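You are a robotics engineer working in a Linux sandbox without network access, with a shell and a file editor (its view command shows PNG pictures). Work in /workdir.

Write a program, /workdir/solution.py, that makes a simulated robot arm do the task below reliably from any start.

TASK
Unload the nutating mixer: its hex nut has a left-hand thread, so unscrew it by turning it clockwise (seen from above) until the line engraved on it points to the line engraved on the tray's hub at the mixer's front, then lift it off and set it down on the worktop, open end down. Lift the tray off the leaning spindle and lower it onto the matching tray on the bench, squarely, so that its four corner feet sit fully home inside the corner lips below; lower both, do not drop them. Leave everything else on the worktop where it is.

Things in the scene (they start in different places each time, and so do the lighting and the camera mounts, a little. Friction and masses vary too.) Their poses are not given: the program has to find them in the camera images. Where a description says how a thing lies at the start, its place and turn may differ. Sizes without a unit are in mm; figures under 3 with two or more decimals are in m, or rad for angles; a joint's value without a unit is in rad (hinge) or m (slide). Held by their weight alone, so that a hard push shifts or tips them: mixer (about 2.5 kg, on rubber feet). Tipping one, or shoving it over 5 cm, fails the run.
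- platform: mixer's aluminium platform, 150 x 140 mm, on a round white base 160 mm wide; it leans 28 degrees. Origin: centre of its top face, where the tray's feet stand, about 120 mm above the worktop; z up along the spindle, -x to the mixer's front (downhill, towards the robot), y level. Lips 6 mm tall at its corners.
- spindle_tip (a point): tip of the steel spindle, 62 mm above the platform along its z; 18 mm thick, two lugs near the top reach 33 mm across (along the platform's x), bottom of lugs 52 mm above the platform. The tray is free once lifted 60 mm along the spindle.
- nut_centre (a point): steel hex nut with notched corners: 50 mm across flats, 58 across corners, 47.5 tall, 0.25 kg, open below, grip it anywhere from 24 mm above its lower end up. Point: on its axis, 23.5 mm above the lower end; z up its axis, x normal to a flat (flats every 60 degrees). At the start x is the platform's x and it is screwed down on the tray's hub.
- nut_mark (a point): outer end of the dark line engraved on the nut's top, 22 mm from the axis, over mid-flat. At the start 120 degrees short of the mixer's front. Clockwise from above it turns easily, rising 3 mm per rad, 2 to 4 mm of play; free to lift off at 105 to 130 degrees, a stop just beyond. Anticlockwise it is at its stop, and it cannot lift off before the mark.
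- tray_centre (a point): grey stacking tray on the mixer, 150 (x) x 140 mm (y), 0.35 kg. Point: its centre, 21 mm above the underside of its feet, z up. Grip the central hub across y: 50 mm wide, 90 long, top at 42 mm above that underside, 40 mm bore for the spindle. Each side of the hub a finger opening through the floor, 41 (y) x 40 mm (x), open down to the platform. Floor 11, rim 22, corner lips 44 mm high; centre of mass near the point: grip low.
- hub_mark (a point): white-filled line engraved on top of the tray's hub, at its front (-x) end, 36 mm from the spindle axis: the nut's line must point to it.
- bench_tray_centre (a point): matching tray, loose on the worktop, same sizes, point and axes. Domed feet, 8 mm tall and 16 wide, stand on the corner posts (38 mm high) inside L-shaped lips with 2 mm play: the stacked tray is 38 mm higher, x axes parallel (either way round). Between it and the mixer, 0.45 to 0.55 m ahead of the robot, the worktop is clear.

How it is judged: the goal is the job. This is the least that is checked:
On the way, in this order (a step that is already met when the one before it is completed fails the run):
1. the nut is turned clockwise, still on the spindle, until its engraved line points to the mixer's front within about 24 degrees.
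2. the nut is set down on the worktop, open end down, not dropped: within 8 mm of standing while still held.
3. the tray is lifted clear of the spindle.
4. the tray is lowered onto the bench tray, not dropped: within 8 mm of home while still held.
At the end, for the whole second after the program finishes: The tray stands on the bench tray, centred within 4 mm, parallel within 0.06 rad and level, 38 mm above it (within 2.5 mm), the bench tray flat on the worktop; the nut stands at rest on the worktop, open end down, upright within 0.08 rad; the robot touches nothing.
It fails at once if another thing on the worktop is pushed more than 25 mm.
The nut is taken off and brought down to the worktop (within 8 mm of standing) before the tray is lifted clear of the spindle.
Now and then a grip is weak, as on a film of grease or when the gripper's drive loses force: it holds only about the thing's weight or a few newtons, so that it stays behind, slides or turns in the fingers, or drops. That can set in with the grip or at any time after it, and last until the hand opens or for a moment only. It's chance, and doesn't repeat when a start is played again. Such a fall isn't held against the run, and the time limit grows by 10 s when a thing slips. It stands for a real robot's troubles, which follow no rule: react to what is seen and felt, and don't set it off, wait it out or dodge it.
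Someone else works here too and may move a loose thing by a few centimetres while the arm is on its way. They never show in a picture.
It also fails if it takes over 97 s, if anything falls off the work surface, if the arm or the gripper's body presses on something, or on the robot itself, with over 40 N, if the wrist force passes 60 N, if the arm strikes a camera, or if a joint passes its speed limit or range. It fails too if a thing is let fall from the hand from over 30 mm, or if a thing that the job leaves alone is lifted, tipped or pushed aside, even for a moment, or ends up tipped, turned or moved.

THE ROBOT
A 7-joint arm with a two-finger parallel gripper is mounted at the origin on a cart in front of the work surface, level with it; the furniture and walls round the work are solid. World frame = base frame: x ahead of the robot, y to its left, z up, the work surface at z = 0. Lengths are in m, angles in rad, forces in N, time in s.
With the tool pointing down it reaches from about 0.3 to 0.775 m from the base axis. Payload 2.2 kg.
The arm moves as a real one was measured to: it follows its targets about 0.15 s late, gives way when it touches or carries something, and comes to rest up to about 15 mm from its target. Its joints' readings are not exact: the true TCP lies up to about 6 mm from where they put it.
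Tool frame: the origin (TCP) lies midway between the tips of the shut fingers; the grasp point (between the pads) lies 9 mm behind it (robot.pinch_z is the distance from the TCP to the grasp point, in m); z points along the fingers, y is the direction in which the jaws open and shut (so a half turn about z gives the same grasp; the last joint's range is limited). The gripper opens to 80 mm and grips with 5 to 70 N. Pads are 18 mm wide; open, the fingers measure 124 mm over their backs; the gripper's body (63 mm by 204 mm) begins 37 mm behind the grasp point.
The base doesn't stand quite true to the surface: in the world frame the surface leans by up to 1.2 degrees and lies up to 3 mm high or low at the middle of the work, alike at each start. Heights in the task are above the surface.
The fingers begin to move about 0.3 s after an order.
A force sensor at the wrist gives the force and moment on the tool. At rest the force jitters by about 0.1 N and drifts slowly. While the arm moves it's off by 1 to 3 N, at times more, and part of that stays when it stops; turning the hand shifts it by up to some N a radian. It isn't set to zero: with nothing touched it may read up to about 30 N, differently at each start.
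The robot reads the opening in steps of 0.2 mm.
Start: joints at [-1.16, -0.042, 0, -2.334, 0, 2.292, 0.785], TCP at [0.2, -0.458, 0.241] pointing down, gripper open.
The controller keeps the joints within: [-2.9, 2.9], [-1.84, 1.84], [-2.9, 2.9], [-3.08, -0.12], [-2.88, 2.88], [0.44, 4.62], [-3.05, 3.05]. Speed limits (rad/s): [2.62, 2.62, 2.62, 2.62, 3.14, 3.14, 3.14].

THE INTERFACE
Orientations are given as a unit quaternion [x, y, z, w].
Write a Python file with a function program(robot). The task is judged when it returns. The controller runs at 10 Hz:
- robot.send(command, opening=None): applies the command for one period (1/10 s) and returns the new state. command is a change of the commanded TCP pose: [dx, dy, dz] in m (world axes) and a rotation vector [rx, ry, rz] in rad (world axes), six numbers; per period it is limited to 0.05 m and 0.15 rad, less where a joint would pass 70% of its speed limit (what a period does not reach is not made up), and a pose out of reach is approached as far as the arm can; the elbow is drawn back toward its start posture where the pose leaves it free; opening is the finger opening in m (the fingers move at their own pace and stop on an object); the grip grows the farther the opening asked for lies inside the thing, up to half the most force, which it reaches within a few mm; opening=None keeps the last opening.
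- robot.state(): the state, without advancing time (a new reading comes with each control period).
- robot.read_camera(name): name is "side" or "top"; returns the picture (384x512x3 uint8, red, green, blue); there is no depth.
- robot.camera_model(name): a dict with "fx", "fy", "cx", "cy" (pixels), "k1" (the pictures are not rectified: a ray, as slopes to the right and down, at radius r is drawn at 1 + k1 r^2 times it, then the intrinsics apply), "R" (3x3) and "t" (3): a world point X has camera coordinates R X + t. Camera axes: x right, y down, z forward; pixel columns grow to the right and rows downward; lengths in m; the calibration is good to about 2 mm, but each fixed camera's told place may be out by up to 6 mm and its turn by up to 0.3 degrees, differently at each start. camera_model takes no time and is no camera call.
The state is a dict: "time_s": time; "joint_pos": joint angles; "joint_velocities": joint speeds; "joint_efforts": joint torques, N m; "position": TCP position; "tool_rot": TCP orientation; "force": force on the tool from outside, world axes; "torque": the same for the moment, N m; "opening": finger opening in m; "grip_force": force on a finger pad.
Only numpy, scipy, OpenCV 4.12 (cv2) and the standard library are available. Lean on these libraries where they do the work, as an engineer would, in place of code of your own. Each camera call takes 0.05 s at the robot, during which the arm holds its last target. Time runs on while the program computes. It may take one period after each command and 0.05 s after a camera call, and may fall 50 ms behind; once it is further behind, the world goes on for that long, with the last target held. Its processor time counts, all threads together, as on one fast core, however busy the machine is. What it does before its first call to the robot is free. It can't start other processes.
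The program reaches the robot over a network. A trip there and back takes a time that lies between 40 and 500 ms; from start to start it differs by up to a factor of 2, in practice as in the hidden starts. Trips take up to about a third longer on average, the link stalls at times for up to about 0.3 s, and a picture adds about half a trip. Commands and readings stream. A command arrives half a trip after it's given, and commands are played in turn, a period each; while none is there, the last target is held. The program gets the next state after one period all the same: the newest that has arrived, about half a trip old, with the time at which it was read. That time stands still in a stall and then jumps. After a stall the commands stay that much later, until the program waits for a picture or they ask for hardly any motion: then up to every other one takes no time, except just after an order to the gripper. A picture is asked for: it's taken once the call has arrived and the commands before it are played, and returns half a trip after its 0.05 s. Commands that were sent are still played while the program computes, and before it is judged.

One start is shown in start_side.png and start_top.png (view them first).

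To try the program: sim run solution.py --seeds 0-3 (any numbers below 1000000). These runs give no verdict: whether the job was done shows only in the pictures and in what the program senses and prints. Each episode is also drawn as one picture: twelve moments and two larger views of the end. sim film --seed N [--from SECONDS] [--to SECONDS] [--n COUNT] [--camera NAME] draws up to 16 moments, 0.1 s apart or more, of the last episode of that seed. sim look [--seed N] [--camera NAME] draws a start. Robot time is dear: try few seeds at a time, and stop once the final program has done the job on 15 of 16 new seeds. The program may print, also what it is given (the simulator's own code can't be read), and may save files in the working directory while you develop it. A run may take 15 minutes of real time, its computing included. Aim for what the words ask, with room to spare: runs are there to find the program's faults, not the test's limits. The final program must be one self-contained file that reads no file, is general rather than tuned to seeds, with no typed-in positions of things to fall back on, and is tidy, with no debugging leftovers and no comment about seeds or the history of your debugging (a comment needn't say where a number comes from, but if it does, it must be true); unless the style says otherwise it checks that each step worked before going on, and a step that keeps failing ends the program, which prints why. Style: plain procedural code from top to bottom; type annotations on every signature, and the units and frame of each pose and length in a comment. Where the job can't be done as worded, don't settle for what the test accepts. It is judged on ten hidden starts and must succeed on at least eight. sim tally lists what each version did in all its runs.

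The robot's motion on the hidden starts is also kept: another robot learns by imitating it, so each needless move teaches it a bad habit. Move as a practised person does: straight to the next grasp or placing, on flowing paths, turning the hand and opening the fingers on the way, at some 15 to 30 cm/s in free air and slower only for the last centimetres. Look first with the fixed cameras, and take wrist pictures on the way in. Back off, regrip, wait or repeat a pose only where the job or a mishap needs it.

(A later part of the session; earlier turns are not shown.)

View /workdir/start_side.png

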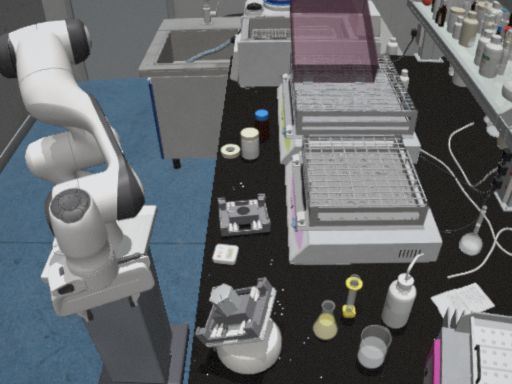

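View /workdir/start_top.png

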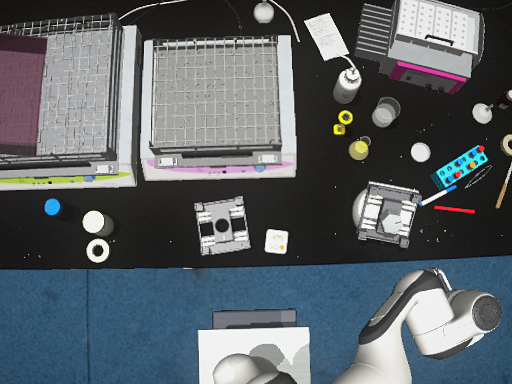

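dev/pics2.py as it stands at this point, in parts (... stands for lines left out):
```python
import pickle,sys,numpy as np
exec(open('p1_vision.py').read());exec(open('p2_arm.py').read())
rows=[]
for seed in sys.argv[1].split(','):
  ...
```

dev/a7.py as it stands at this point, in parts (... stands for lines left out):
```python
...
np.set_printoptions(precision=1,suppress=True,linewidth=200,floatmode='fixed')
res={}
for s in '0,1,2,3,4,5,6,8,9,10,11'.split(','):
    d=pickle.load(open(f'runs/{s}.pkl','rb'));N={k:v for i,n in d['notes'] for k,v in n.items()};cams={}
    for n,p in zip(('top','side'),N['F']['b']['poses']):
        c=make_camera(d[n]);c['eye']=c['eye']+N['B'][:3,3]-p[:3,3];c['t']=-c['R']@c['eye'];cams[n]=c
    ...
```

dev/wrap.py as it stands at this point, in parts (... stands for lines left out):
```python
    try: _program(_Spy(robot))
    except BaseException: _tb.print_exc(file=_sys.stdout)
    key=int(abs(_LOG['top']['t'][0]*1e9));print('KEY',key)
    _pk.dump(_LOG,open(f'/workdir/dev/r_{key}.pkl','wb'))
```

```bash
cd /workdir/dev; cat > a8.py <<'E'
import pickle,sys,glob
exec(open('p1_vision.py').read());exec(open('p2_arm.py').read())
np.set_printoptions(precision=1,suppress=True,linewidth=200,floatmode='fixed')
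for s in '0,6,2,4,8,10,11,1,3,5,9'.split(','):
    d=pickle.load(open(f'runs/{s}.pkl','rb'));N={k:v for i,n in d['notes'] for k,v in n.items()};cams={}
    for n,p in zip(('top','side'),N['F']['b']['poses']):
        c=make_camera(d[n]);c['eye']=c['eye']+N['B'][:3,3]-p[:3,3];c['t']=-c['R']@c['eye'];cams[n]=c
    fin=[make_view(cams[n],I) for _,n,I,st in d['pics'][-2:]];hid=arm_bodies({'state':d['pics'][-1][3]})
    T=N['B']@shift(z=.038);sc,T=search(fin[:1],TRAY,[T],(.04,.04,0),hid,.002);f=fit(fin,TRAY,[T,T],hid,(.02,.02,.1));Tf=triangulate(f,0,T[:3,3],(1,1,.0005))
    L=d['log'];ends=[i for i in range(len(L)-1) if L[i]['s']['grip_force']>20 and L[i+1]['s']['grip_force']<=20]
    nut=N['N'][:3,3]-N['bias']
    P=lambda i:tcp_pose({'state':L[i]['s']})
    print(s,'nut y %.0f'%(nut[1]*1e3),np.array([P(ends[0]+k)[1,3]-nut[1] for k in(-6,-3,0,3)])*1e3,'tray y %.0f'%(Tf[1,3]*1e3),np.array([(np.linalg.inv(Tf)@P(ends[1]+k))[1,3] for k in(-12,-6,-3,0,3)])*1e3,'roll',np.array([P(ends[0])[2,1],P(ends[1]-12)[2,1],P(ends[1])[2,1]])*1e3,L[ends[0]]['s']['joint_pos'],L[ends[1]]['s']['joint_pos'])
E
python3 a8.py
```

```text
0 nut y 15 [-3.9 -3.3 -3.0 -2.1] tray y -125 [-2.7 -2.8 -2.6 -2.4 -2.1] roll [-22.5 -20.0 -18.7] [ 0.1  0.4 -0.1 -2.4  0.2  2.8  0.7] [-0.1  0.4 -0.1 -2.3  0.1  2.7  0.3]
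6 nut y 26 [-2.6 -2.7 -2.5 -3.3] tray y -154 [-3.1 -3.5 -3.6 -2.9 -2.7] roll [-20.0 -22.2 -27.5] [-0.0  0.4  0.1 -2.4 -0.0  2.8  0.8] [-0.2  0.4 -0.1 -2.4  0.1  2.7  0.5]
2 nut y -36 [-7.2 -6.7 -6.3 -6.0] tray y -241 [-5.7 -6.5 -6.5 -6.9 -6.5] roll [-29.2 -19.8 -12.8] [ 0.1  0.4 -0.1 -2.4  0.3  2.8  0.5] [-0.3  0.5 -0.1 -2.2  0.1  2.6  0.5]
4 nut y -48 [-0.8 -0.7 -2.4  0.4] tray y -234 [ 1.0 -1.9 -1.8 -2.4 -0.2] roll [-18.2 -25.8 -19.7] [-0.0  0.4 -0.0 -2.4  0.1  2.8  0.6] [-0.3  0.5 -0.1 -2.2  0.1  2.6  0.5]
8 nut y -32 [-0.5  0.2  1.4  0.5] tray y -208 [1.7 1.2 1.1 0.6 1.1] roll [-28.5 -17.1 -13.3] [ 0.1  0.4 -0.1 -2.4  0.3  2.8  0.5] [-0.2  0.5 -0.1 -2.1  0.1  2.6  0.4]
10 nut y -132 [-8.5 -8.4 -7.8 -7.6] tray y -328 [-7.5 -9.0 -9.2 -9.9 -9.5] roll [-28.5 -25.0 -16.5] [-0.1  0.5 -0.2 -2.3  0.3  2.8  0.3] [-0.5  0.6 -0.1 -1.9  0.1  2.5 -0.1]
11 nut y -94 [-2.9 -2.6 -2.5 -1.9] tray y -283 [-1.0 -2.7 -2.8 -3.1 -2.3] roll [-21.9 -22.3 -14.6] [-0.0  0.4 -0.1 -2.4  0.2  2.8  0.4] [-0.4  0.6 -0.1 -1.9  0.1  2.5  0.5]
1 nut y 97 [-6.7 -7.0 -5.5 -7.1] tray y 279 [-5.2 -4.7 -4.7 -4.6 -4.9] roll [-26.6 -14.0 -18.9] [ 0.1  0.5  0.1 -2.4 -0.0  2.8  1.0] [ 0.4  0.4  0.1 -2.3 -0.1  2.7  1.5]
3 nut y 81 [5.8 6.0 5.7 4.2] tray y 300 [2.9 3.7 4.2 4.9 4.7] roll [-13.2 -12.8 -18.7] [ 0.0  0.5  0.1 -2.4 -0.2  2.8  1.1] [ 0.4  0.5  0.1 -2.2 -0.1  2.7  1.7]
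5 nut y 18 [-2.0 -2.2 -2.2 -2.2] tray y 205 [0.1 0.5 0.6 0.7 0.2] roll [-26.3 -17.0 -17.4] [ 0.0  0.4  0.0 -2.4  0.1  2.8  0.7] [ 0.3  0.3  0.1 -2.4 -0.1  2.7  1.6]
9 nut y -71 [-4.1 -5.1 -4.5 -5.5] tray y 101 [-4.7 -4.8 -4.8 -5.4 -5.2] roll [-28.9  -9.0 -10.2] [-0.3  0.5  0.1 -2.4 -0.1  2.8  0.7] [ 0.1  0.4  0.1 -2.3 -0.1  2.7  0.7]
```

```bash
cd /workdir/dev; python3 - <<'E'
s=open('p1_vision.py').read()
s=s.replace("from typing import Any, Callable, Iterable, Optional, Sequence","from typing import Any, Iterable, Optional, Sequence")
a=s.index('def search(');b=s.index('def make_patch(')
s=s[:a]+'''def search(views: list[Record], shape: Shape, guesses: list[Array], reach: Sequence[float],
           hiders: list[Body], step: float = 0.002, taken: Optional[Array] = None) -> tuple[float, Array]:
    """Best score (about 1 for a full match) and pose within reach (m, world axes) of any guess, on
    a grid of the given step (m). Places next to the taken position (m, world) are passed over."""
    axes = [np.arange(-round(r / step), round(r / step) + 1) * step for r in reach]
    offsets = np.stack(np.meshgrid(*axes), -1).reshape(-1, 3)
    best_score, best_pose = -np.inf, guesses[0]
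    for guess in guesses:
        positions = guess[:3, 3] + offsets
        if taken is not None:
            positions = positions[np.linalg.norm(positions - taken, axis=1) > 0.025]
        sums, weights = zip(*[match_scores(v, (shape, guess), hiders, positions) for v in views])
        scores = sum(sums) / (sum(weights) + 10)
        if scores.max() > best_score:
            best_score, best_pose = scores.max(), make_pose(guess[:3, :3], positions[scores.argmax()])
    return float(best_score), best_pose


'''+s[b:]
a=s.index('def triangulate(')
s=s[:a]+'''def triangulate(found: Record, camera_doubt: float, guess: Array, doubt: Sequence[float]) -> Array:
    """One pose from a fit's lines of sight, each camera placed to camera_doubt (m), and from the
    position of a guessed pose, which is trusted to doubt (m) along each of the guess's own axes."""
    total = guess[:3, :3] @ np.diag(np.asarray(doubt, float) ** -2) @ guess[:3, :3].T
    pull = total @ guess[:3, 3]
    for pose, information in zip(found["poses"], found["information"]):
        weight = information @ np.linalg.inv(np.eye(3) + camera_doubt ** 2 * information)
        total, pull = total + weight, pull + weight @ pose[:3, 3]
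    return make_pose(found["poses"][0][:3, :3], np.linalg.solve(total, pull))


def grey_at(view: Record, points: Array) -> Array:
    """Grey level (0 to 255) at a 2-D array of points (m, world)."""
    return cv2.remap(view["grey"], np.float32(project(view, points)), None, cv2.INTER_LINEAR)

'''
s=s.replace('''def norm(vector''','''def carried(pose: Array, points: Array) -> Array:
    """Points (m) given in the pose's own frame, in the frame the pose is given in."""
    return points @ pose[:3, :3].T + pose[:3, 3]


def norm(vector''')
s=s.replace('''    shape, pose = body
    points = np.vstack([part["points"] for part in shape])
    return project(camera, points @ pose[:3, :3].T + pose[:3, 3])''','''    shape, pose = body
    return project(camera, carried(pose, np.vstack([part["points"] for part in shape])))''')
s=s.replace('part["points"] @ pose[:3, :3].T + pose[:3, 3], "material"','carried(pose, part["points"]), "material"')
s=s.replace('''STACK_HEIGHT = 0.038 ''','''NUT_HEIGHT = 0.0475             # m
THREAD_RISE = 0.003             # m per rad
STACK_HEIGHT = 0.038 ''')
s=s.replace("MIXER_BASE = [prism(ring(80, 12), (0, 80), ALUMINIUM)]\n","")
open('p1_vision.py','w').write(s)
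E
cat > p2_arm.py <<'E'

# ---------------------------------------------------------------- the arm

PERIOD = 0.1                    # s
# Modified Denavit-Hartenberg rows: a (m), d (m), twist (quarter turns).
LINKS = ((0, 0.333, 0), (0, 0, -1), (0, 0.316, 1), (0.0825, 0, 1), (-0.0825, 0.384, -1), (0, 0, 1),
         (0.088, 0, 1))
TCP_IN_LAST_LINK = shift(z=0.2192) @ spin("z", -np.pi / 4)
HAND_DOWN = spin("x", np.pi)    # TCP axes: fingers along -z, jaws along y
JOINT_STEP = 0.06 * np.array([2.62, 2.62, 2.62, 2.62, 3.14, 3.14, 3.14])    # rad per period
POSTURE_PULL = np.array([0, 0.05, 0.05, 0.05, 0.05, 0.05, 0])               # per period
LAST_JOINT_RANGE = 2.6          # rad either way, with room to spare
# How far each joint stays behind its target: from friction (rad), speed (s) and load (rad per N m).
FRICTION = np.array([0.002, 0.006, 0.002, 0.006, 0.011, 0.0055, 0.018])
EXTRA_LAG = np.array([-0.04, 0.01, -0.045, 0.02, 0.0, 0.065, 0.0])
GIVE = np.array([0.002, 0.002, 0.002, 0.002, 0.015, 0.022, 0.02])
TRIM_LIMIT = np.array([0.015, 0.015, 0.015, 0.05, 0.05, 0.05])              # m, rad
SMOOTHING = np.array([1, 2, 3, 3, 2, 1]) / 12                               # over six periods

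FAST, BRISK, SLOW, CREEP = 0.27, 0.14, 0.06, 0.025      # m/s
TURN_SPEED = 1.25               # rad/s
BUMP_FORCE = 12.0               # N
TOUCH_FORCE = 4.0               # N
GRIP_WIDTH = 0.050              # m, the nut's flats and the tray's hub alike
SQUEEZE, AJAR, WIDE = 0.040, 0.070, 0.080               # m, finger openings

DONE, TOUCHED, BUMPED, LOST = "done", "touched", "bumped into something", "lost its hold"


def kinematics(joints: Array) -> tuple[Array, Array, list[Array]]:
    """TCP pose, its 6x7 Jacobian (world axes) and the links' poses, from joint angles (rad)."""
    pose, links = np.eye(4), []
    for (a, d, twist), c, s in zip(LINKS, np.cos(joints), np.sin(joints)):
        flat = 1 - abs(twist)
        pose = pose @ np.array([[c, -s, 0, a], [s * flat, c * flat, -twist, -twist * d],
                                [s * twist, c * twist, flat, flat * d], [0, 0, 0, 1]])
        links.append(pose)
    tcp, frames = pose @ TCP_IN_LAST_LINK, np.array(links)
    axes = frames[:, :3, 2]
    return tcp, np.c_[np.cross(axes, tcp[:3, 3] - frames[:, :3, 3]), axes].T, links


def predict_joints(joints: Array, goal: Array, posture: Array) -> tuple[Array, Array]:
    """The joints (rad) the controller will pick for a goal pose one period on, and the Jacobian."""
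    for pull in (POSTURE_PULL, 0.0):
        tcp, jacobian, _ = kinematics(joints)
        u, s, vt = np.linalg.svd(jacobian)
        joints = (joints + vt[:6].T @ (s / (s * s + 1e-4) * (u.T @ difference(goal, tcp)))
                  + vt[6] * (vt[6] @ (pull * (posture - joints))))
    return joints, jacobian


def make_arm(robot: Any) -> Record:
    state = robot.state()
    joints = np.array(state["joint_pos"])
    tcp = kinematics(joints)[0]
    return {"robot": robot, "state": state,
            "cameras": {name: make_camera(robot.camera_model(name)) for name in ("top", "side")},
            "goals": [tcp] * 8,                     # recent TCP poses wanted, newest last
            "sent": tcp,                            # TCP pose commanded, allowances included
            "joints": joints, "posture": joints,    # rad: predicted now, and at the start
            "drag": np.zeros(7),                    # -1..1: which way each joint last moved
            "trim": np.zeros(6),                    # m, rad, world axes: learnt allowance
            "load": 0.0,                            # N, weight in the hand
            "forces": [np.array(state["force"])],   # N, world axes, the last readings
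            "zero": np.array(state["force"])}       # N, world axes, reading with nothing touched


def tcp_pose(arm: Record) -> Array:
    """Measured TCP pose."""
    state = arm["state"]
    return make_pose(Rotation.from_quat(state["tool_rot"]).as_matrix(), state["position"])


def felt_force(arm: Record) -> Array:
    """Force on the hand (N, world axes), averaged over two periods."""
    return np.mean(arm["forces"], axis=0) - arm["zero"]


def path_error(arm: Record) -> Array:
    """Twist (m, rad) from the measured TCP to the nearest point of the path it should have reached."""
    tcp = tcp_pose(arm)
    errors = np.array([difference(goal, tcp) for goal in arm["goals"][-7:-2]])
    between = np.linspace(errors[:-1], errors[1:], 12).reshape(-1, 6)
    return between[np.linalg.norm(between * (1, 1, 1, 0.1, 0.1, 0.1), axis=1).argmin()]


def step(arm: Record, goal: Array, opening: Optional[float] = None, free: bool = False) -> None:
    """Steer the TCP to a goal pose for a period (more if a joint would hurry), allowing for
    friction, lag and load. In slow, free motion the remaining error is trimmed away."""
    last = arm["goals"][-1]
    joints, jacobian = predict_joints(arm["joints"], goal, arm["posture"])
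    change, twist = joints - arm["joints"], difference(goal, last)
    if (np.abs(change) > JOINT_STEP).any() and norm(twist) > 0.002:
        step(arm, moved(last, twist / 2), opening, free)
        step(arm, goal, opening, free)
        return
    recent = difference(goal, arm["goals"][-6])
    if free and norm(recent[:3]) < 0.06 and norm(recent[3:]) < 0.15:
        arm["trim"] = np.clip(arm["trim"] + 0.14 * path_error(arm), -TRIM_LIMIT, TRIM_LIMIT)
    arm["drag"] = np.clip(arm["drag"] + change / 0.002, -1, 1)
    behind = FRICTION * arm["drag"] + EXTRA_LAG * change / PERIOD + GIVE * jacobian[2] * arm["load"]
    command = difference(moved(goal, jacobian @ behind + arm["trim"]), arm["sent"])
    command /= max(1, norm(command[:3]) / 0.049, norm(command[3:]) / 0.148)
    arm["state"] = arm["robot"].send(command, opening)
    arm["sent"], arm["joints"] = moved(arm["sent"], command), joints
    arm["goals"] = arm["goals"][1:] + [goal]
    arm["forces"] = [arm["forces"][-1], np.array(arm["state"]["force"])]


def plan(start: Array, legs: list[Leg]) -> list[Array]:
    """TCP poses, one to a period, along straight legs; smoothing in time rounds corners and ends."""
    corners, times = [start], [0.0]
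    for pose, speed in legs:
        twist = difference(pose, corners[-1])
        corners.append(pose)
        times.append(times[-1] + max(norm(twist[:3]) / speed, norm(twist[3:]) / TURN_SPEED, 0.01))
    corners, width = np.array(corners), len(SMOOTHING)
    ticks = np.clip(PERIOD * np.arange(2 - width, times[-1] / PERIOD + width), 0, times[-1])
    straight = np.tile(np.eye(4), (len(ticks), 1, 1))
    straight[:, :3, :3] = Slerp(times, Rotation.from_matrix(corners[:, :3, :3]))(ticks).as_matrix()
    straight[:, :3, 3] = make_interp_spline(times, corners[:, :3, 3], k=1)(ticks)
    smooth = np.lib.stride_tricks.sliding_window_view(straight, width, axis=0) @ SMOOTHING
    return [make_pose(Rotation.from_matrix(p[:3, :3]).as_matrix(), p[:3, 3]) for p in smooth]


def give_way(arm: Record, opening: Optional[float] = None) -> None:
    """Stop pushing: take the place where the TCP is for the goal."""
    step(arm, make_pose(arm["goals"][-1][:3, :3], arm["state"]["position"]), opening)
    arm["goals"] = [arm["goals"][-1]] * len(arm["goals"])


def move(arm: Record, legs: list[Leg], opening: Optional[float] = None,
         touch_below: float = -np.inf) -> str:
    """Follow the legs, and tell how it ended: DONE, LOST the thing in the hand, BUMPED, or, with
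    the TCP under the height touch_below (m, world), TOUCHED down."""
    pressed = norm(felt_force(arm))
    for pose in plan(arm["goals"][-1], legs):
        step(arm, pose, opening, free=True)
        force = felt_force(arm)
        pressed = min(pressed, norm(force))
        if arm["load"] and arm["state"]["opening"] < GRIP_WIDTH - 0.005:
            arm["load"] = 0.0
            return LOST
        if arm["state"]["position"][2] < touch_below and force[2] > TOUCH_FORCE:
            return TOUCHED
        if norm(force + (0, 0, arm["load"])) > BUMP_FORCE + max(pressed - 5, 0):
            give_way(arm)
            return BUMPED
    return DONE


def start_closing(arm: Record) -> None:
    """Order the fingers shut; they set off late enough for the force sensor to be zeroed first."""
    step(arm, arm["goals"][-1], SQUEEZE, free=True)
    arm["zero"] = np.mean(arm["forces"], axis=0)


def finish_closing(arm: Record) -> bool:
    """Wait for the fingers to come to rest; True if they hold something of the right width."""
    for _ in range(12):
        before = arm["state"]
        step(arm, arm["goals"][-1])
        opening = arm["state"]["opening"]
        fresh = arm["state"]["time_s"] > before["time_s"]
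        if fresh and abs(opening - before["opening"]) < 0.001 and opening < GRIP_WIDTH + 0.002:
            break
    return abs(opening - GRIP_WIDTH) < 0.003 and arm["state"]["grip_force"] > 0.2


def let_go(arm: Record, opening: float, clear: float = GRIP_WIDTH + 0.003) -> Array:
    """Ease off and open the fingers until they are more than clear (m) apart. Returns the last TCP
    pose measured before they began to open."""
    arm["load"], held_at = 0.0, tcp_pose(arm)
    give_way(arm, opening)
    for _ in range(15):
        if arm["state"]["opening"] > clear:
            break
        if arm["state"]["grip_force"] > 0.2:
            held_at = tcp_pose(arm)
        step(arm, arm["goals"][-1])
    return held_at


def look(arm: Record, names: Sequence[str] = ("top", "side")) -> list[Record]:
    pictures = [arm["robot"].read_camera(name) for name in names]
    arm["state"] = arm["robot"].state()
    return [make_view(arm["cameras"][name], picture) for name, picture in zip(names, pictures)]


def arm_bodies(arm: Record) -> list[Body]:
    """Hulls of the forearm, hand and fingers where they are now."""
    tcp, _, links = kinematics(np.array(arm["state"]["joint_pos"]))
    half = 500 * arm["state"]["opening"]        # mm
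    fingers = [solid([(x, s * (half + y), z) for x in (-12, 12)
                      for y, z in ((0, 2), (13, 2), (0, -46), (27, -46))], DARK) for s in (-1, 1)]
    return [(HAND + fingers, tcp)] + [(hull, links[i]) for i, hull in LINK_HULLS.items()]


def shift_camera(camera: Record, offset: Array) -> None:
    """Correct the camera's place by an offset (m, world axes)."""
    camera["eye"] = camera["eye"] + offset
    camera["t"] = -camera["R"] @ camera["eye"]

E
cat > p3_task.py <<'E'

# ---------------------------------------------------------------- the scene

CLEAR_FROM, CLEAR_TO = 0.45, 0.55       # m, world x: the clear strip between mixer and bench tray
WORK_MIDDLE = (CLEAR_FROM + CLEAR_TO) / 2
MOST_SLOPE = np.tan(np.radians(1.2))    # of the worktop in the world frame
FREE_ANGLE = np.radians(120)            # rad, clockwise from the start to the nut's mark at the front


class GaveUp(Exception):
    """A step kept failing; the message says why."""


def on_worktop(scene: Record, x: float, y: float, yaw: float) -> Array:
    """Pose of a thing standing on the worktop at x, y (m, world), turned by yaw (rad)."""
    slope_x, slope_y = scene["slope"]
    height = scene["height"] + slope_x * (x - WORK_MIDDLE) + slope_y * y
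    return shift(x, y, height) @ spin("x", slope_y) @ spin("y", -slope_x) @ spin("z", yaw)


def levelled(scene: Record, pose: Array) -> Array:
    """The pose with its position and heading kept and its z axis square to the worktop."""
    return make_pose(on_worktop(scene, 0, 0, heading(pose))[:3, :3], pose[:3, 3])


def find_anywhere(views: list[Record], shape: Shape, lean: float, height: float, name: str) -> Record:
    """Fit of a thing whose origin is height (m) above the worktop, leaning (rad) to the robot."""
    for span in (30, 90):
        guesses = [shift(WORK_MIDDLE, y, height) @ spin("z", yaw) @ spin("y", -lean)
                   for yaw in np.radians(np.arange(-span, span + 1, 10)) for y in (-0.3, 0, 0.3)]
        score, from_top = search(views[:1], shape, guesses, (0.16, 0.16, 0), [], 0.004)
        side_score, from_side = search(views[1:], shape, [from_top], (0.016, 0, 0.02), [])
        if score + side_score > 0.8:
            return fit(views, shape, [from_top, from_side], [], (0.03, 0.03, 0.3))
    raise GaveUp(f"the {name} is not to be seen")


def survey(arm: Record) -> Record:
    """Find the mixer, the bench tray and the worktop's slope, and make the two cameras agree."""
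    views = look(arm)
    bench = find_anywhere(views, TRAY, 0, 0, "bench tray")
    mixer = find_anywhere(views, LOADED_MIXER, LEAN, PLATFORM_HEIGHT, "loaded mixer")

    # The slope shows in how both things lean and, sideways, in how their heights differ.
    upright = bench["poses"][0] + mixer["poses"][0] @ spin("y", LEAN)
    slope = -upright[:2, 2] / 2
    apart = np.subtract(*[triangulate(f, 0.004, f["poses"][0], (1, 1, 1))[:3, 3] for f in (mixer, bench)])
    slope[1] = (slope[1] + 9 * apart[1] * (apart[2] - PLATFORM_HEIGHT)) / (1 + 9 * apart[1] ** 2)
    scene = {"slope": slope * min(1, MOST_SLOPE / norm(slope)), "height": 0.0,  # m, at the middle
             "first_views": views,
             "turned": 0.0,         # rad, how far the nut is unscrewed
             "nut": None}           # the nut's pose once it stands on the worktop

    for name, found, height in (("bench", bench, 0.0), ("mixer", mixer, PLATFORM_HEIGHT)):
        guess = shift(z=height) @ on_worktop(scene, *found["poses"][0][:2, 3], 0)
        scene[name] = levelled(scene, triangulate(found, 0.004, guess, (1, 1, 0.003)))
    scene["mixer"] = scene["mixer"] @ spin("y", -LEAN)      # the platform's pose
    scene["height"] = scene["bench"][2, 3] - on_worktop(scene, *scene["bench"][:2, 3], 0)[2, 3]
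    for camera, seen in zip(arm["cameras"].values(), bench["poses"]):
        shift_camera(camera, scene["bench"][:3, 3] - seen[:3, 3])
    scene["hemmed_in"] = hemmed_in(views[0], scene["bench"])
    return scene


def tray_extent(pose: Array) -> Array:
    """Half the size (m) of a tray's outline along world x and y."""
    return np.abs(pose[:2, :2]) @ (0.075, 0.070)


def hemmed_in(top_view: Record, bench: Array) -> bool:
    """Whether something large stands close behind the bench tray, on the dark worktop."""
    half_x, half_y = tray_extent(bench)
    band = np.stack(np.meshgrid(half_x + np.linspace(0.01, 0.06, 12),
                                np.linspace(-1, 1, 50) * (half_y + 0.06), 0.03), -1)[:, :, 0]
    return bool((grey_at(top_view, bench[:3, 3] + band) > 170).mean() > 0.08)


def calibrate(arm: Record, scene: Record, felt: Array, seen: Array) -> None:
    """Line the cameras up with the arm near the bench tray, from where the arm felt that it left a
    thing and where they saw it. A large difference means that the thing has moved since."""
    offset = (felt[:3, 3] - seen[:3, 3]) * (1, 1, 0)        # m, world axes
    if norm(offset) < 0.015:
        for camera in arm["cameras"].values():
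            shift_camera(camera, offset)
        scene["bench"] = shift(*offset) @ scene["bench"]


def follow_bench_tray(scene: Record, views: list[Record], hiders: list[Body], noticed: float) -> bool:
    """Update the bench tray's pose if it has moved more than noticed (m); False if it is not seen."""
    old = scene["bench"]
    guesses = [old @ spin("z", yaw) for yaw in (0, -0.17, 0.17)]
    score, pose = search(views, TRAY, guesses, (0.06, 0.06, 0), hiders)
    if score < 0.33:
        return False
    found = fit(views, TRAY, [pose] * len(views), hiders, (0.005, 0.005, 0.1), (1, 0.6))
    new = levelled(scene, triangulate(found, 0.0, old, (1, 1, 0.0002)))
    change = difference(new, old)
    if norm(change[:3]) > noticed or abs(change[5]) > 0.025:
        scene["bench"] = new
    return True


def find_standing_nut(scene: Record, views: list[Record], hiders: list[Body], near: Array,
                      reach: Sequence[float]) -> Optional[Array]:
    """Pose of the nut if it stands open end down within reach (m, world x and y) of a pose."""
    fresh = []      # what was there at the start is not the nut
    for view, first in zip(views, scene["first_views"]):
        changed = np.abs(blur(view["grey"] - first["grey"], 1)) > 20
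        fresh.append({**view, "contrast": view["contrast"] * cv2.dilate(np.uint8(changed), np.ones((9, 9)))})
    guesses = [on_worktop(scene, *near[:2, 3], yaw) for yaw in np.radians((0, 20, 40))]
    score, pose = search(fresh[:1], NUT, guesses, (*reach, 0), hiders)
    if score < 0.6:
        return None
    pose = on_worktop(scene, *pose[:2, 3], heading(pose))
    found = fit(views, NUT, [pose] * len(views), hiders, (0.001, 0.001, 0.3))
    return triangulate(found, 0.001, pose, (1, 1, 0.002)) if found["quality"][0] > 0.8 else None


def read_nut_mark(views: list[Record], mixer: Array) -> Optional[float]:
    """How far (rad) the nut on the spindle is turned, from its dark line; None if there is no line."""
    angles = np.radians(np.arange(-6, 136, 3))
    lines = np.stack(np.meshgrid(np.linspace(0.006, 0.02, 8), (-0.005, 0, 0.005), 0), -1)[:, :, 0]
    darkness = []
    for angle in angles:
        top = mixer @ shift(z=HUB_TOP + NUT_HEIGHT + THREAD_RISE * angle) @ spin("z", np.pi + FREE_ANGLE - angle)
        greys = [grey_at(view, carried(top, lines)) for view in views]
        darkness.append(np.mean([np.minimum(g[0], g[2]) - g[1] for g in greys]))
    return float(np.clip(angles[np.argmax(darkness)], 0, FREE_ANGLE)) if max(darkness) > 3 else None


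def find_nut_again(scene: Record, views: list[Record], hiders: list[Body]) -> None:
    """After a mishap: the nut stands on the worktop, or it is still on the spindle."""
    scene["nut"] = find_standing_nut(scene, views, hiders, shift(WORK_MIDDLE), (0.2, 0.55))
    guesses = [scene["mixer"] @ spin("y", LEAN) @ spin("z", a) @ spin("y", -LEAN) for a in (0, -0.15, 0.15)]
    shape = LOADED_MIXER if scene["nut"] is None else TRAY + PLATFORM
    starts = [search([view], shape, guesses, (0.05, 0.05, 0), hiders)[1] for view in views]
    found = fit(views, shape, [make_pose(starts[0][:3, :3], s[:3, 3]) for s in starts], hiders,
                (0.003, 0.003, 0.1))
    seen = triangulate(found, 0.001, scene["mixer"], (1, 1, 1))
    if norm(difference(seen, scene["mixer"])[:2]) > 0.014:
        scene["mixer"] = seen
    if scene["nut"] is None:
        scene["turned"] = read_nut_mark(views, seen)
        if scene["turned"] is None:
            raise GaveUp("the nut is neither on the spindle nor standing upright on the worktop")


def find_tray_again(scene: Record, views: list[Record], hiders: list[Body], last: Array) -> Array:
    """Pose of the tray that left the hand about the given pose: on the mixer, or wherever it fell."""
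    back = search(views, TRAY, [scene["mixer"]], (0.02, 0.02, 0.02), hiders)
    tips = [np.eye(4)] + [spin(axis, angle) for axis in "xy" for angle in (-0.45, -0.22, 0.22, 0.45)]
    guesses = [shift(z=0.03) @ on_worktop(scene, *last[:2, 3], heading(last) + yaw)
               for yaw in np.radians(np.arange(-90, 90, 12))]
    bench = scene["bench"][:3, 3]
    rough = search(views, TRAY, guesses, (0.15, 0.25, 0.035), hiders, 0.005, bench)[1]
    guesses = [rough @ spin("z", yaw) @ tip for yaw in (-0.15, 0, 0.15) for tip in tips]
    fallen = search(views, TRAY, guesses, (0.03, 0.03, 0.024), hiders, 0.003, bench)
    score, pose = back if back[0] > fallen[0] - 0.05 else fallen
    if score < 0.33:
        raise GaveUp("the tray cannot be found lying the right way up")
    found = fit(views, TRAY, [pose, pose], hiders, (0.15, 0.15, 0.15), (1.5, 1.5, 0.8, 0.6))
    return triangulate(found, 0.001, pose, (1, 1, 1))


def see_held_tray(arm: Record, side_view: Record, in_hand: Array) -> Array:
    """Pose of the tray in the hand (in_hand: as expected, TCP frame). The jaws fix its y; the side
    camera shows how it has slid or swung between them."""
    tcp, hiders = tcp_pose(arm), arm_bodies(arm)
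    expected = tcp @ in_hand
    score, pose = search([side_view], TRAY, [expected], (0.014, 0, 0.022), hiders)
    pads = tcp @ shift(z=-arm["robot"].pinch_z)
    swung = [pads @ spin("y", a) @ np.linalg.inv(pads) @ expected
             for a in (-0.52, -0.39, -0.26, -0.13, 0.13, 0.26, 0.39, 0.52)]
    swung_score, swung_pose = search([side_view], TRAY, swung, (0.014, 0, 0.022), hiders)
    if swung_score > score + 0.05:
        pose = swung_pose
    found = fit([side_view], TRAY, [pose], hiders, (0.005, 0.08, 0.012), (1, 0.6, 0.6))
    return triangulate(found, 0.0, make_pose(pose[:3, :3], expected[:3, 3]), (0.01, 0.0007, 0.012))


# ---------------------------------------------------------------- the job

ATTEMPTS = 4
NUT_WEIGHT, TRAY_WEIGHT = 2.45, 3.4     # N
NUT_GRASP = shift(z=0.023) @ HAND_DOWN  # TCP in the nut's frame
TRAY_GRASP = shift(z=0.022) @ HAND_DOWN     # TCP in the tray's frame: the palm clears the spindle
TRAY_SAG = 0.003                        # m, the tray rests this far downhill of the nut's axis
TRAVEL_HEIGHT = 0.12                    # m, world z of the TCP above the low things
HOVER = 0.07                            # m above home, where the side camera sees both trays


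def at_height(pose: Array, z: float) -> Array:
    """The pose moved straight up or down to a height (m, world)."""
    return shift(z=z - pose[2, 3]) @ pose


def past_mixer(scene: Record, start: Array, end: Array, height: float) -> list[Leg]:
    """Fast legs between two TCP poses that keep to a height (m, world) while near the mixer."""
    twist = difference(end, start)
    fractions = np.linspace(0, 1, 21)
    distances = np.linalg.norm(start[:2, 3] + np.outer(fractions, twist[:2]) - scene["mixer"][:2, 3], axis=1)
    near = fractions[distances < 0.19]
    vias = [moved(start, twist * f) for f in (*near[:1], *near[-1:]) if 0 < f < 1]
    return [(at_height(via, max(via[2, 3], height)), FAST) for via in vias] + [(end, FAST)]


def reach_for(arm: Record, scene: Record, grasp: Array, symmetry: float, opening: float,
              turn_to_come: float = 0.0) -> str:
    """Bring the open hand to a grasp (TCP pose), or to one like it, any multiple of symmetry (rad)
    about the fingers, that takes the least turning and leaves the last joint room for a clockwise
    turn to come (rad). From the worktop the hand first rises; it comes in along the fingers."""
    start = arm["goals"][-1]
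    twisted = Rotation.from_matrix(grasp[:3, :3].T @ start[:3, :3]).as_euler("ZYX")[0]
    grasp = grasp @ spin("z", symmetry * round(twisted / symmetry))
    if norm((np.linalg.inv(grasp) @ start)[:2, 3]) < 0.02:
        return move(arm, [(grasp, SLOW)], opening)

    risen = at_height(start, max(start[2, 3], TRAVEL_HEIGHT))
    standoff = grasp @ shift(z=-0.09)
    halfway = moved(risen, difference(standoff, risen) / 2)
    radius = 0.45 * (norm(risen[:2, 3]) + norm(standoff[:2, 3]))    # m: swing round the robot's base
    halfway[:2, 3] *= max(1, radius / norm(halfway[:2, 3]))
    joints = arm["joints"]
    for pose in plan(start, [(risen, FAST), (halfway, FAST), (standoff, FAST), (grasp, BRISK)]):
        joints = predict_joints(joints, pose, arm["posture"])[0]
    extra = symmetry * np.clip(0, np.ceil((-LAST_JOINT_RANGE - joints[6]) / symmetry),
                               np.floor((LAST_JOINT_RANGE - turn_to_come - joints[6]) / symmetry))
    halfway, standoff, grasp = halfway @ spin("z", extra / 2), standoff @ spin("z", extra), grasp @ spin("z", extra)

    height = max(standoff[2, 3], scene["mixer"][2, 3] + 0.1)
    legs = [(risen, FAST)] + past_mixer(scene, risen, halfway, height)
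    if norm(halfway[:2, 3] - scene["mixer"][:2, 3]) < 0.19:
        legs[-1] = (at_height(halfway, max(halfway[2, 3], height)), FAST)
    legs += past_mixer(scene, legs[-1][0], standoff, height)
    return move(arm, legs + [(grasp @ shift(z=-0.035), BRISK), (grasp, SLOW)], opening)


def stand_back(arm: Record) -> list[Record]:
    """Withdraw along the fingers, then towards the robot, out of both cameras' way, and look."""
    start = arm["goals"][-1]
    clear = start @ shift(z=-0.07)
    lookout = shift(0.31, np.clip(start[1, 3], -0.3, 0.3), 0.3) @ spin("z", heading(start)) @ HAND_DOWN
    lookout[:2, 3] *= max(1, 0.35 / norm(lookout[:2, 3]))
    if move(arm, [(start @ shift(z=-0.03), BRISK), (clear, FAST), (lookout, FAST)]) == BUMPED:
        raise GaveUp("the hand cannot withdraw")
    return look(arm)


def unscrew(arm: Record, scene: Record) -> bool:
    """Turn the gripped nut clockwise to its mark, yielding sideways to its axis and rising with the
    thread. The axis as felt corrects the mixer's pose. False if the nut turns in the fingers."""
    mixer, goal = scene["mixer"], arm["goals"][-1]
    to_platform = np.linalg.inv(mixer)
    start = to_platform @ make_pose(goal[:3, :3], arm["state"]["position"])     # platform frame
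    first, remaining = scene["turned"], FREE_ANGLE - scene["turned"]
    if remaining < 0.1:
        return True
    jaw_lines = []
    for turning in plan(np.eye(4), [(spin("z", remaining), FAST)]):
        now, angle = to_platform @ tcp_pose(arm), heading(turning)
        if abs(arm["state"]["opening"] - GRIP_WIDTH) > 0.003:
            scene["turned"] = max(scene["turned"] - 0.1, first)
            return False
        scene["turned"] = first - difference(now, start)[5]
        jaw_lines.append((*now[:2, 1], now[:2, 1] @ now[:2, 3]))
        give = 0.6 * (now[:2, 3] - start[:2, 3])
        arm["load"] = NUT_WEIGHT * angle / remaining
        step(arm, mixer @ shift(*give, THREAD_RISE * angle) @ start @ spin("z", angle))
    scene["turned"] = FREE_ANGLE

    # The axis lies midway between the jaws all the way round; the last rows keep it near the seen one.
    lines = np.vstack([jaw_lines, 0.7 * np.eye(2, 3)])
    scene["mixer"] = mixer @ shift(*np.linalg.lstsq(lines[:, :2], lines[:, 2], rcond=None)[0])
    return True


def nut_place(scene: Record) -> Array:
    """TCP pose for setting the nut down on the clear strip. Near the bench tray and with the jaws
    set as for stacking, so that it serves to calibrate the cameras; turned if room is short."""
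    mixer, bench = scene["mixer"], scene["bench"]
    gap = abs(bench[1, 3] - mixer[1, 3]) - tray_extent(mixer)[1] - tray_extent(bench)[1]    # m
    for yaw in (heading(bench), -0.6, -1.0):
        hand = 0.102 * abs(np.cos(yaw)) + 0.02 * abs(np.sin(yaw))       # m, half extents in world y
        fingers = max(0.055 * abs(np.cos(yaw)) + 0.012 * abs(np.sin(yaw)), 0.03)
        spare = gap - hand - fingers
        if spare > 0.04:
            break
    from_bench = tray_extent(bench)[1] + fingers + min(0.05, 0.6 * spare)
    y = bench[1, 3] + np.sign(mixer[1, 3] - bench[1, 3]) * from_bench
    return on_worktop(scene, WORK_MIDDLE - 0.01, y, yaw) @ NUT_GRASP


def carry_nut(arm: Record, scene: Record, nut: Array, off_spindle: bool) -> str:
    """Lift the gripped nut, now at the given pose, and lower it until it touches the worktop."""
    start, place = arm["goals"][-1], nut_place(scene)
    off_centre = (np.linalg.inv(tcp_pose(arm)) @ nut)[0, 3]     # m, TCP frame, along the pads
    if start[:3, 0] @ place[:3, 0] < -0.5:
        place = place @ spin("z", np.pi)
    lifted = start @ shift(z=-0.06) if off_spindle else at_height(start, TRAVEL_HEIGHT)
    legs = [(start @ shift(z=-0.012), CREEP if off_spindle else SLOW), (lifted, BRISK)]
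    legs += past_mixer(scene, lifted, at_height(place, TRAVEL_HEIGHT), lifted[2, 3])
    legs += [(shift(z=0.016) @ place, 0.2), (shift(z=-0.03) @ place, 0.03)]
    arm["load"] = NUT_WEIGHT
    outcome = move(arm, legs, touch_below=place[2, 3] + 0.035 if off_spindle else place[2, 3] + 0.012)
    if outcome == TOUCHED:
        scene["nut"] = let_go(arm, AJAR) @ shift(x=off_centre) @ np.linalg.inv(NUT_GRASP)
    return outcome


def move_nut(arm: Record, scene: Record) -> str:
    """One attempt at taking the nut from where it is to its place. Ends TOUCHED if all goes well."""
    on_spindle = scene["nut"] is None
    if on_spindle:
        turned = scene["turned"]
        nut = scene["mixer"] @ shift(z=HUB_TOP + THREAD_RISE * turned) @ spin("z", -turned)
        outcome = reach_for(arm, scene, nut @ spin("z", np.pi / 2) @ NUT_GRASP, np.pi / 3, WIDE,
                            FREE_ANGLE - turned)
    else:       # of the three pairs of flats, the one that keeps the hand's ends off the mixer
        nut = scene["nut"]
        grasps = [nut @ spin("z", yaw) @ NUT_GRASP for yaw in np.radians((30, 90, 150))]
        away = nut[:2, 3] - scene["mixer"][:2, 3]
        shun = away if norm(away) < 0.22 else np.array([1.0, 0.0])
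        grasp = grasps[np.argmin([abs(g[:2, 1] @ shun) for g in grasps])]
        outcome = reach_for(arm, scene, grasp, np.pi, WIDE)
    if outcome != DONE:
        return outcome
    start_closing(arm)
    if not finish_closing(arm):
        return "closed beside it"
    if on_spindle and not unscrew(arm, scene):
        return LOST
    return carry_nut(arm, scene, scene["mixer"] if on_spindle else nut, on_spindle)


def left_in_place(arm: Record, origin: Array, within: float) -> bool:
    """Whether the hand is still over a pose and no farther than within (m) along its z axis."""
    local = (np.linalg.inv(origin) @ tcp_pose(arm))[:3, 3]
    return norm(local[:2]) < 0.02 and local[2] < within


def grip_tray(arm: Record, scene: Record, tray: Array) -> tuple[bool, list[Record]]:
    """Take the tray at the given pose by its hub, looking round while the fingers close."""
    if reach_for(arm, scene, tray @ TRAY_GRASP, np.pi, AJAR) != DONE:
        return False, look(arm)
    start_closing(arm)
    views = look(arm)
    return finish_closing(arm), views


def unload_nut(arm: Record, scene: Record) -> bool:
    """Unscrew the nut and stand it on the worktop. The check that it stands is made from the mixer,
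    as the fingers close on the tray; returns whether they hold it."""
    for _ in range(ATTEMPTS):
        outcome = move_nut(arm, scene)
        if outcome == TOUCHED:
            felt = scene["nut"]
            holding, views = grip_tray(arm, scene, scene["mixer"] @ shift(x=-TRAY_SAG))
            hiders = arm_bodies(arm) + [(TRAY + PLATFORM, scene["mixer"])]
            seen = find_standing_nut(scene, views, hiders, felt, (0.05, 0.05))
            if seen is not None:
                follow_bench_tray(scene, views, hiders, 0.0015)
                calibrate(arm, scene, felt, seen)
                return holding
        print(f"Nut: {'not seen standing' if outcome == TOUCHED else 'the hand ' + outcome}.")
        if outcome == BUMPED and arm["load"] and not left_in_place(arm, scene["mixer"], 0.1):
            raise GaveUp("the way is blocked with the nut in the hand")
        let_go(arm, AJAR if outcome == TOUCHED else WIDE, 0.065)
        if outcome == LOST and scene["nut"] is None and left_in_place(arm, scene["mixer"], 0.115):
            continue
        find_nut_again(scene, stand_back(arm), arm_bodies(arm))
        if outcome == TOUCHED and scene["nut"] is not None:
            return False
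    raise GaveUp("the nut could not be set down")


def home_pose(scene: Record, tray: Array) -> Array:
    """Pose of the stacked tray, whichever way round is nearer to the given tray pose."""
    flip = np.pi if tray[:3, 0] @ scene["bench"][:3, 0] < 0 else 0.0
    return scene["bench"] @ shift(z=STACK_HEIGHT) @ spin("z", flip)


def setback(pose: Array) -> Array:
    """Shift (m, world) towards the robot that keeps a tray within 2 cm of the clear strip's back."""
    return shift(x=min(0.0, CLEAR_TO + 0.02 - tray_extent(pose)[0] - pose[0, 3]))


def hover_pose(scene: Record, tray: Array) -> Array:
    """Tray pose above its home, set back if the bench tray is hemmed in."""
    hover = shift(z=HOVER) @ home_pose(scene, tray)
    return setback(hover) @ hover if scene["hemmed_in"] else hover


def lift_tray(arm: Record, scene: Record, tray: Array, in_hand: Array) -> str:
    """Lift the gripped tray from the given pose and bring it to hover over the bench tray.
    in_hand is its pose in the TCP frame."""
    start = make_pose(arm["goals"][-1][:3, :3], arm["state"]["position"])
    hand = np.linalg.inv(in_hand)
    hover = hover_pose(scene, start @ in_hand)
    if norm(tray[:3, 3] - scene["mixer"][:3, 3]) < 0.05:
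        axis = scene["mixer"][:3, :3]
        # Slowly, with the bore centred, until the spindle's lugs are inside it.
        legs = [(shift(*axis @ (0.0015, 0, rise)) @ start, speed)
                for rise, speed in ((0.016, CREEP), (0.06, 0.1), (0.095, BRISK))]
    else:
        legs = [(shift(z=0.02) @ start, SLOW), (at_height(start, (hover @ hand)[2, 3]), BRISK)]
    lifted, to_go = legs[-1][0], hover[1, 3] - start[1, 3]
    if abs(to_go) > 0.1:
        arrival = setback(hover) @ shift(0, -np.sign(to_go) * 0.05, 0.02) @ hover
        legs += past_mixer(scene, lifted, arrival @ hand, lifted[2, 3])
    arm["load"] = TRAY_WEIGHT
    return move(arm, legs + [(hover @ hand, BRISK)])


def lower_tray(arm: Record, scene: Record, in_hand: Array) -> str:
    """From the hover, measure both trays and lower the held one (in_hand: its expected pose, TCP
    frame) until it bears on the other. Ends TOUCHED if all goes well."""
    for _ in range(ATTEMPTS):
        step(arm, arm["goals"][-1], free=True)
        side_view = look(arm, ["side"])[0]
        tcp = tcp_pose(arm)
        tray = see_held_tray(arm, side_view, in_hand)
        in_hand = np.linalg.inv(tcp) @ tray
        if not follow_bench_tray(scene, [side_view], arm_bodies(arm) + [(TRAY, tray)], 0.003):
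            if not follow_bench_tray(scene, stand_back(arm), arm_bodies(arm), 0.0015):
                raise GaveUp("the bench tray is no longer to be seen")
        hand, home, hover = np.linalg.inv(in_hand), home_pose(scene, tray), hover_pose(scene, tray)

        error = difference(hover @ hand, tcp_pose(arm))
        if norm(error[:3]) < 0.05 and norm(error[3:]) < 0.1:
            # Where the bench tray is hemmed in, the tray goes down short of it and slides in low.
            short = shift(x=hover[0, 3] - home[0, 3])
            legs = [(short @ shift(z=0.045) @ home, 0.1), (short @ shift(z=0.014) @ home, 0.07),
                    (shift(z=0.013) @ home, 0.05), (shift(z=-0.025) @ home, 0.02)]
            outcome = move(arm, [(pose @ hand, speed) for pose, speed in legs],
                           touch_below=(home @ hand)[2, 3] + 0.03)
            if outcome == LOST or outcome == TOUCHED and difference(tcp_pose(arm) @ in_hand, home)[2] < 0.008:
                return outcome
            print("Tray: it did not come down onto the bench tray.")
            legs = [(short @ shift(z=0.004) @ tcp_pose(arm), SLOW), (hover @ hand, BRISK)]
        else:
            legs = [(hover @ hand, BRISK)]
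        if move(arm, legs) == LOST:
            return LOST
    raise GaveUp("something keeps the tray from coming down onto the bench tray")


def is_home(scene: Record, tray: Array) -> bool:
    """Whether a tray at this pose has all four feet inside the lips. A foot on a lip lifts and tips
    it; a few mm sideways only mean that the bench tray was nudged along."""
    error = difference(tray, home_pose(scene, tray))
    return bool(norm(error[:2]) < 0.008 and abs(error[2]) < 0.0025 and norm(error[3:5]) < 0.03
                and abs(error[5]) < 0.06)


def stack_tray(arm: Record, scene: Record, holding: bool) -> None:
    """Take the tray off the spindle and stack it; holding tells whether its hub is gripped already."""
    tray = scene["mixer"] @ shift(x=-TRAY_SAG)
    if not holding:
        let_go(arm, AJAR, 0.065)
        tray = find_tray_again(scene, stand_back(arm), arm_bodies(arm), tray)
        holding = grip_tray(arm, scene, tray)[0]
    for _ in range(ATTEMPTS):
        outcome = "closed beside it"
        in_hand = np.linalg.inv(TRAY_GRASP)
        if holding:
            outcome = lift_tray(arm, scene, tray, in_hand)
        if outcome == DONE:
            outcome = lower_tray(arm, scene, in_hand)
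        if outcome == BUMPED and not left_in_place(arm, tray, 0.05):
            raise GaveUp("the way is blocked with the tray in the hand")
        stayed = outcome in (LOST, BUMPED) and left_in_place(arm, tray, 0.055)
        if stayed and outcome == BUMPED:
            move(arm, [(tray @ TRAY_GRASP, CREEP)], touch_below=np.inf)
        felt = let_go(arm, AJAR, GRIP_WIDTH + 0.003 if outcome == TOUCHED else 0.065) @ in_hand
        if not stayed:
            views = stand_back(arm)
            if outcome == TOUCHED:
                tray = see_stacked_tray(scene, views, arm_bodies(arm), felt)
                if is_home(scene, tray):
                    if find_standing_nut(scene, views, arm_bodies(arm), scene["nut"], (0.08, 0.08)) is None:
                        raise GaveUp("the tray is stacked, but the nut is not seen standing")
                    return
                calibrate(arm, scene, felt, tray)
                tray = make_pose(tray[:3, :3], (*felt[:2, 3], tray[2, 3])) if norm(difference(felt, tray)[:2]) < 0.015 else tray
            else:
                tray = find_tray_again(scene, views, arm_bodies(arm), felt)
        print(f"Tray: {'not fully home' if outcome == TOUCHED else 'the hand ' + outcome}.")
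        holding = grip_tray(arm, scene, tray)[0]
    raise GaveUp("the tray could not be stacked")


def see_stacked_tray(scene: Record, views: list[Record], hiders: list[Body], felt: Array) -> Array:
    """Pose of the tray that was left on the bench tray at about the felt pose."""
    pose = search(views, TRAY, [home_pose(scene, felt)], (0.02, 0.02, 0.008), hiders)[1]
    return triangulate(fit(views, TRAY, [pose, pose], hiders, (0.1, 0.1, 0.1)), 0.0, pose, (1, 1, 1))


def program(robot: Any) -> None:
    arm = make_arm(robot)
    try:
        scene = survey(arm)
        holding = unload_nut(arm, scene)
        stack_tray(arm, scene, holding)
        print("Done: the nut stands on the worktop and the tray sits home on the bench tray.")
    except GaveUp as reason:
        print(f"Stopped: {reason}.")
E
cat > wrap.py <<'E'

import pickle as _pk, traceback as _tb, sys as _sys, os as _os
_LOG={'log':[],'pics':[],'notes':[],'tag':''}
_T=[0]
def _spy(name,show):
    f=globals()[name]
    def g(*a,**k):
        r=f(*a,**k);s=show(r,*a)
        if s is not None: print('%.1f'%_T[0],name,*s)
        return r
    globals()[name]=g
def _sv(r,arm):
    _LOG['notes'].append((0,dict(M=r['mixer'].copy(),B=r['bench'].copy(),scene=dict(r,first_views=None),cams={k:dict(v) for k,v in arm['cameras'].items()})))
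    return 'M',r['mixer'][:3,3]*1e3,'B',r['bench'][:3,3]*1e3,round(np.degrees(heading(r['bench']))),'slope',r['slope']*1e3,'hem',r['hemmed_in']
_spy('survey',_sv)
_spy('calibrate',lambda r,arm,sc,f,s:((f-s)[:3,3]*1e3,))
_spy('see_held_tray',lambda r,arm,v,ih:(difference(r,tcp_pose(arm)@ih)*1e3,))
_spy('is_home',lambda r,sc,t:(r,difference(t,home_pose(sc,t))*1e3))
_spy('find_tray_again',lambda r,*a:(r[:3,3]*1e3,Rotation.from_matrix(r[:3,:3]).as_euler('ZYX',degrees=True)))
_spy('find_nut_again',lambda r,sc,*a:(sc['turned'],None if sc['nut'] is None else sc['nut'][:3,3]*1e3))
_spy('move',lambda r,arm,legs,*a:None if r==DONE else (r,'z over end %.1f'%((arm['state']['position'][2]-legs[-1][0][2,3])*1e3),(arm['state']['position']-legs[-1][0][:3,3])[:2]*1e3,felt_force(arm)))
class _Spy:
    def __init__(s,r): s.r=r;s.pinch_z=r.pinch_z;s.k=None
    def state(s): return s.r.state()
    def camera_model(s,n):
        m=s.r.camera_model(n);_LOG[n]=m;return m
    def read_camera(s,n):
        p=s.r.read_camera(n);_LOG['pics'].append((len(_LOG['log']),n,p,s.r.state()));return p
    def send(s,c,o=None):
        f=_sys._getframe(1);L=f.f_locals;names=[]
        while f and f.f_code.co_name not in('program',): 
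            if f.f_code.co_name not in('step','move','g','give_way'): names.append(f.f_code.co_name)
            f=f.f_back
        if '_fault' in globals(): c,o=_fault(names[0],L['arm'],c,o)
        st=s.r.send(c,o);_T[0]=st['time_s'];_LOG['log'].append(dict(tag=names[0],cmd=np.array(c),o=o,s=st,goal=L['goal'],trim=L['arm']['trim'].copy(),load=L['arm']['load'],free=L['free'],q=L['joints'],zero=L['arm']['zero']));return st
_program=program
def program(robot):
    np.set_printoptions(precision=1,suppress=True,linewidth=200)
    try: _program(_Spy(robot))
    except BaseException: _tb.print_exc(file=_sys.stdout)
    key=int(abs(_LOG['top']['t'][0]*1e9));print('KEY',key)
    _pk.dump(_LOG,open(f'/workdir/dev/r_{key}.pkl','wb'))
E
mkdir -p old; cp runs/* old/; cat > mk.sh <<'E'
cd /workdir/dev; cat p1_vision.py p2_arm.py p3_task.py > ../solution.py
E
sh mk.sh
cat > off.py <<'E'
# offline: kinematic sweep of the nominal job against an ideal arm
import pickle,sys
exec(open('../solution.py').read())
np.set_printoptions(precision=2,suppress=True,linewidth=200)
Q0=np.array([-1.16,-.042,0,-2.334,0,2.292,.785])
class R:
    pinch_z=.0088
    def __init__(s): s.q=Q0.copy();s.T=kinematics(Q0)[0];s.Q=[];s.o=.08;s.t=0
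    def camera_model(s,n): return pickle.load(open('s0.pkl','rb'))[n+'_m']
    def state(s):
        T=s.arm['goals'][-1] if hasattr(s,'arm') else s.T
        return dict(time_s=s.t,joint_pos=s.q,position=T[:3,3],tool_rot=Rotation.from_matrix(T[:3,:3]).as_quat(),force=np.array([0,0,20. if T[2,3]<.022 and s.arm['load'] else 0]) if hasattr(s,'arm') else np.zeros(3),opening=max(s.o,.05),grip_force=35*(s.o<.05))
    def send(s,c,o=None):
        s.t+=.1;s.o=o or s.o;s.q=s.arm['joints'];s.Q.append(s.q);return s.state()
FRICTION*=0;EXTRA_LAG*=0;GIVE*=0
for x in (.40,.48,.57):
 for y in (-.36,-.14,.11,.36):
  for yaw in (-.33,.33):
    r=R();arm=make_arm(r);r.arm=arm
    sc=dict(slope=np.zeros(2),height=0,turned=0.,nut=None,hemmed_in=False,mixer=shift(x,y,.12)@spin('z',yaw)@spin('y',-LEAN),bench=shift(.5,-np.sign(y)*.25,0))
    o=move_nut(arm,sc);tray=sc['mixer'];o2=reach_for(arm,sc,tray@TRAY_GRASP,np.pi,AJAR);r.o=.04;o3=lift_tray(arm,sc,tray,np.linalg.inv(TRAY_GRASP))
    Q=np.array(r.Q);print(x,y,yaw,o,o2,o3,'%.1f'%r.t,Q.min(0),Q.max(0))
E
python3 off.py
```

```text
0.4 -0.36 -0.33 touched done done 16.6 [-1.16 -0.33 -0.47 -2.81 -0.47  2.29 -0.05] [-0.02  0.49  0.7  -2.18  1.35  2.96  4.57]
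0.4 -0.36 0.33 touched done done 17.0 [-1.16 -0.28 -0.32 -2.73 -0.37  2.28  0.49] [-0.04  0.48  0.65 -2.18  0.97  2.82  4.58]
0.4 -0.14 -0.33 touched done done 16.0 [-1.16 -0.75 -0.08 -3.1  -0.21  2.29  0.08] [ 0.2   0.47  0.3  -2.19  0.87  3.43  1.94]
0.4 -0.14 0.33 touched done done 16.0 [-1.16 -0.57 -0.7  -2.93 -0.47  2.29 -0.36] [ 0.38  0.49  0.74 -2.19  1.32  2.94  4.55]
0.4 0.11 -0.33 touched done done 16.6 [-1.16 -0.87 -0.29 -3.08 -0.47  2.29  0.02] [ 0.02  0.47  1.32 -2.19  0.27  3.2   2.06]
0.4 0.11 0.33 touched done done 17.8 [-1.16 -0.9  -0.53 -3.11 -0.24  2.29  0.16] [ 0.54  0.48  0.41 -2.18  1.12  3.43  3.9 ]
0.4 0.36 -0.33 touched done done 20.4 [-1.16 -0.45 -0.68 -2.76 -0.96  2.29 -3.02] [ 0.82  0.48  0.8  -2.18  0.31  2.83  2.14]
0.4 0.36 0.33 touched done done 19.6 [-1.16 -0.56 -0.48 -2.9  -1.43  2.29 -0.24] [ 0.45  0.46  1.75 -2.19  0.37  3.11  2.42]
0.48 -0.36 -0.33 touched done done 18.1 [-1.16 -0.18 -0.25 -2.67 -0.32  2.29 -0.47] [ 0.05  0.47  0.49 -2.19  1.05  3.03  4.31]
0.48 -0.36 0.33 touched done done 17.1 [-1.16 -0.15 -0.13 -2.62 -0.34  2.29 -0.4 ] [ 0.03  0.48  0.55 -2.17  0.89  2.82  4.55]
0.48 -0.14 -0.33 touched done done 17.2 [-1.16 -0.49 -0.02 -2.89 -1.66  2.29  0.18] [ 0.21  0.47  0.71 -2.19  0.51  3.24  2.26]
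0.48 -0.14 0.33 touched done done 16.4 [-1.16 -0.36 -0.31 -2.73 -0.37  2.29 -0.3 ] [ 0.08  0.48  0.57 -2.19  1.3   2.85  4.53]
0.48 0.11 -0.33 touched done done 16.7 [-1.16 -0.58 -0.32 -2.9  -1.39  2.29  0.08] [ 0.08  0.47  1.3  -2.19  0.15  3.05  2.59]
0.48 0.11 0.33 touched done done 16.2 [-1.16 -0.57 -0.17 -2.9  -0.16  2.29  0.33] [ 0.59  0.47  0.36 -2.19  1.69  3.19  3.84]
0.48 0.36 -0.33 touched done done 19.7 [-1.16 -0.35 -0.54 -2.68 -0.97  2.29  0.16] [ 0.81  0.48  0.88 -2.17  0.32  2.82  3.05]
0.48 0.36 0.33 touched done done 19.0 [-1.16 -0.37 -0.5  -2.75 -1.07  2.29 -0.24] [ 0.65  0.47  0.78 -2.19  0.33  3.03  2.38]
0.57 -0.36 -0.33 touched done done 16.8 [-1.16 -0.07 -0.1  -2.51 -0.18  2.29 -0.31] [ 0.14  0.47  0.36 -2.1   0.65  3.03  1.65]
0.57 -0.36 0.33 touched done done 17.3 [-1.16 -0.04 -0.01 -2.5  -0.21  2.29 -0.18] [ 0.11  0.5   0.41 -1.94  0.73  2.83  4.52]
0.57 -0.14 -0.33 touched done done 15.6 [-1.16 -0.29 -0.48 -2.69 -0.62  2.29 -0.56] [ 0.43  0.46  0.26 -2.19  0.16  3.22  1.66]
0.57 -0.14 0.33 touched done done 16.4 [-1.16 -0.2  -0.07 -2.53 -0.23  2.29 -0.1 ] [ 0.17  0.47  0.34 -2.19  1.05  2.88  4.5 ]
0.57 0.11 -0.33 touched done done 17.1 [-1.16 -0.33 -0.31 -2.71 -1.1   2.29 -0.69] [ 0.22  0.48  0.52 -2.19  0.16  2.9   2.31]
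0.57 0.11 0.33 touched done done 16.2 [-1.16 -0.33 -0.27 -2.7   0.    2.29 -0.34] [ 0.3   0.47  0.3  -2.19  0.72  3.2   1.79]
0.57 0.36 -0.33 touched done done 19.6 [-1.16 -0.3  -0.42 -2.64 -0.9   2.29 -0.19] [ 0.89  0.5   0.62 -1.94  0.28  2.83  2.34]
0.57 0.36 0.33 touched done done 18.9 [-1.16 -0.28 -0.44 -2.61 -0.79  2.29 -0.18] [ 0.91  0.48  0.55 -2.11  0.32  3.04  1.8 ]
```

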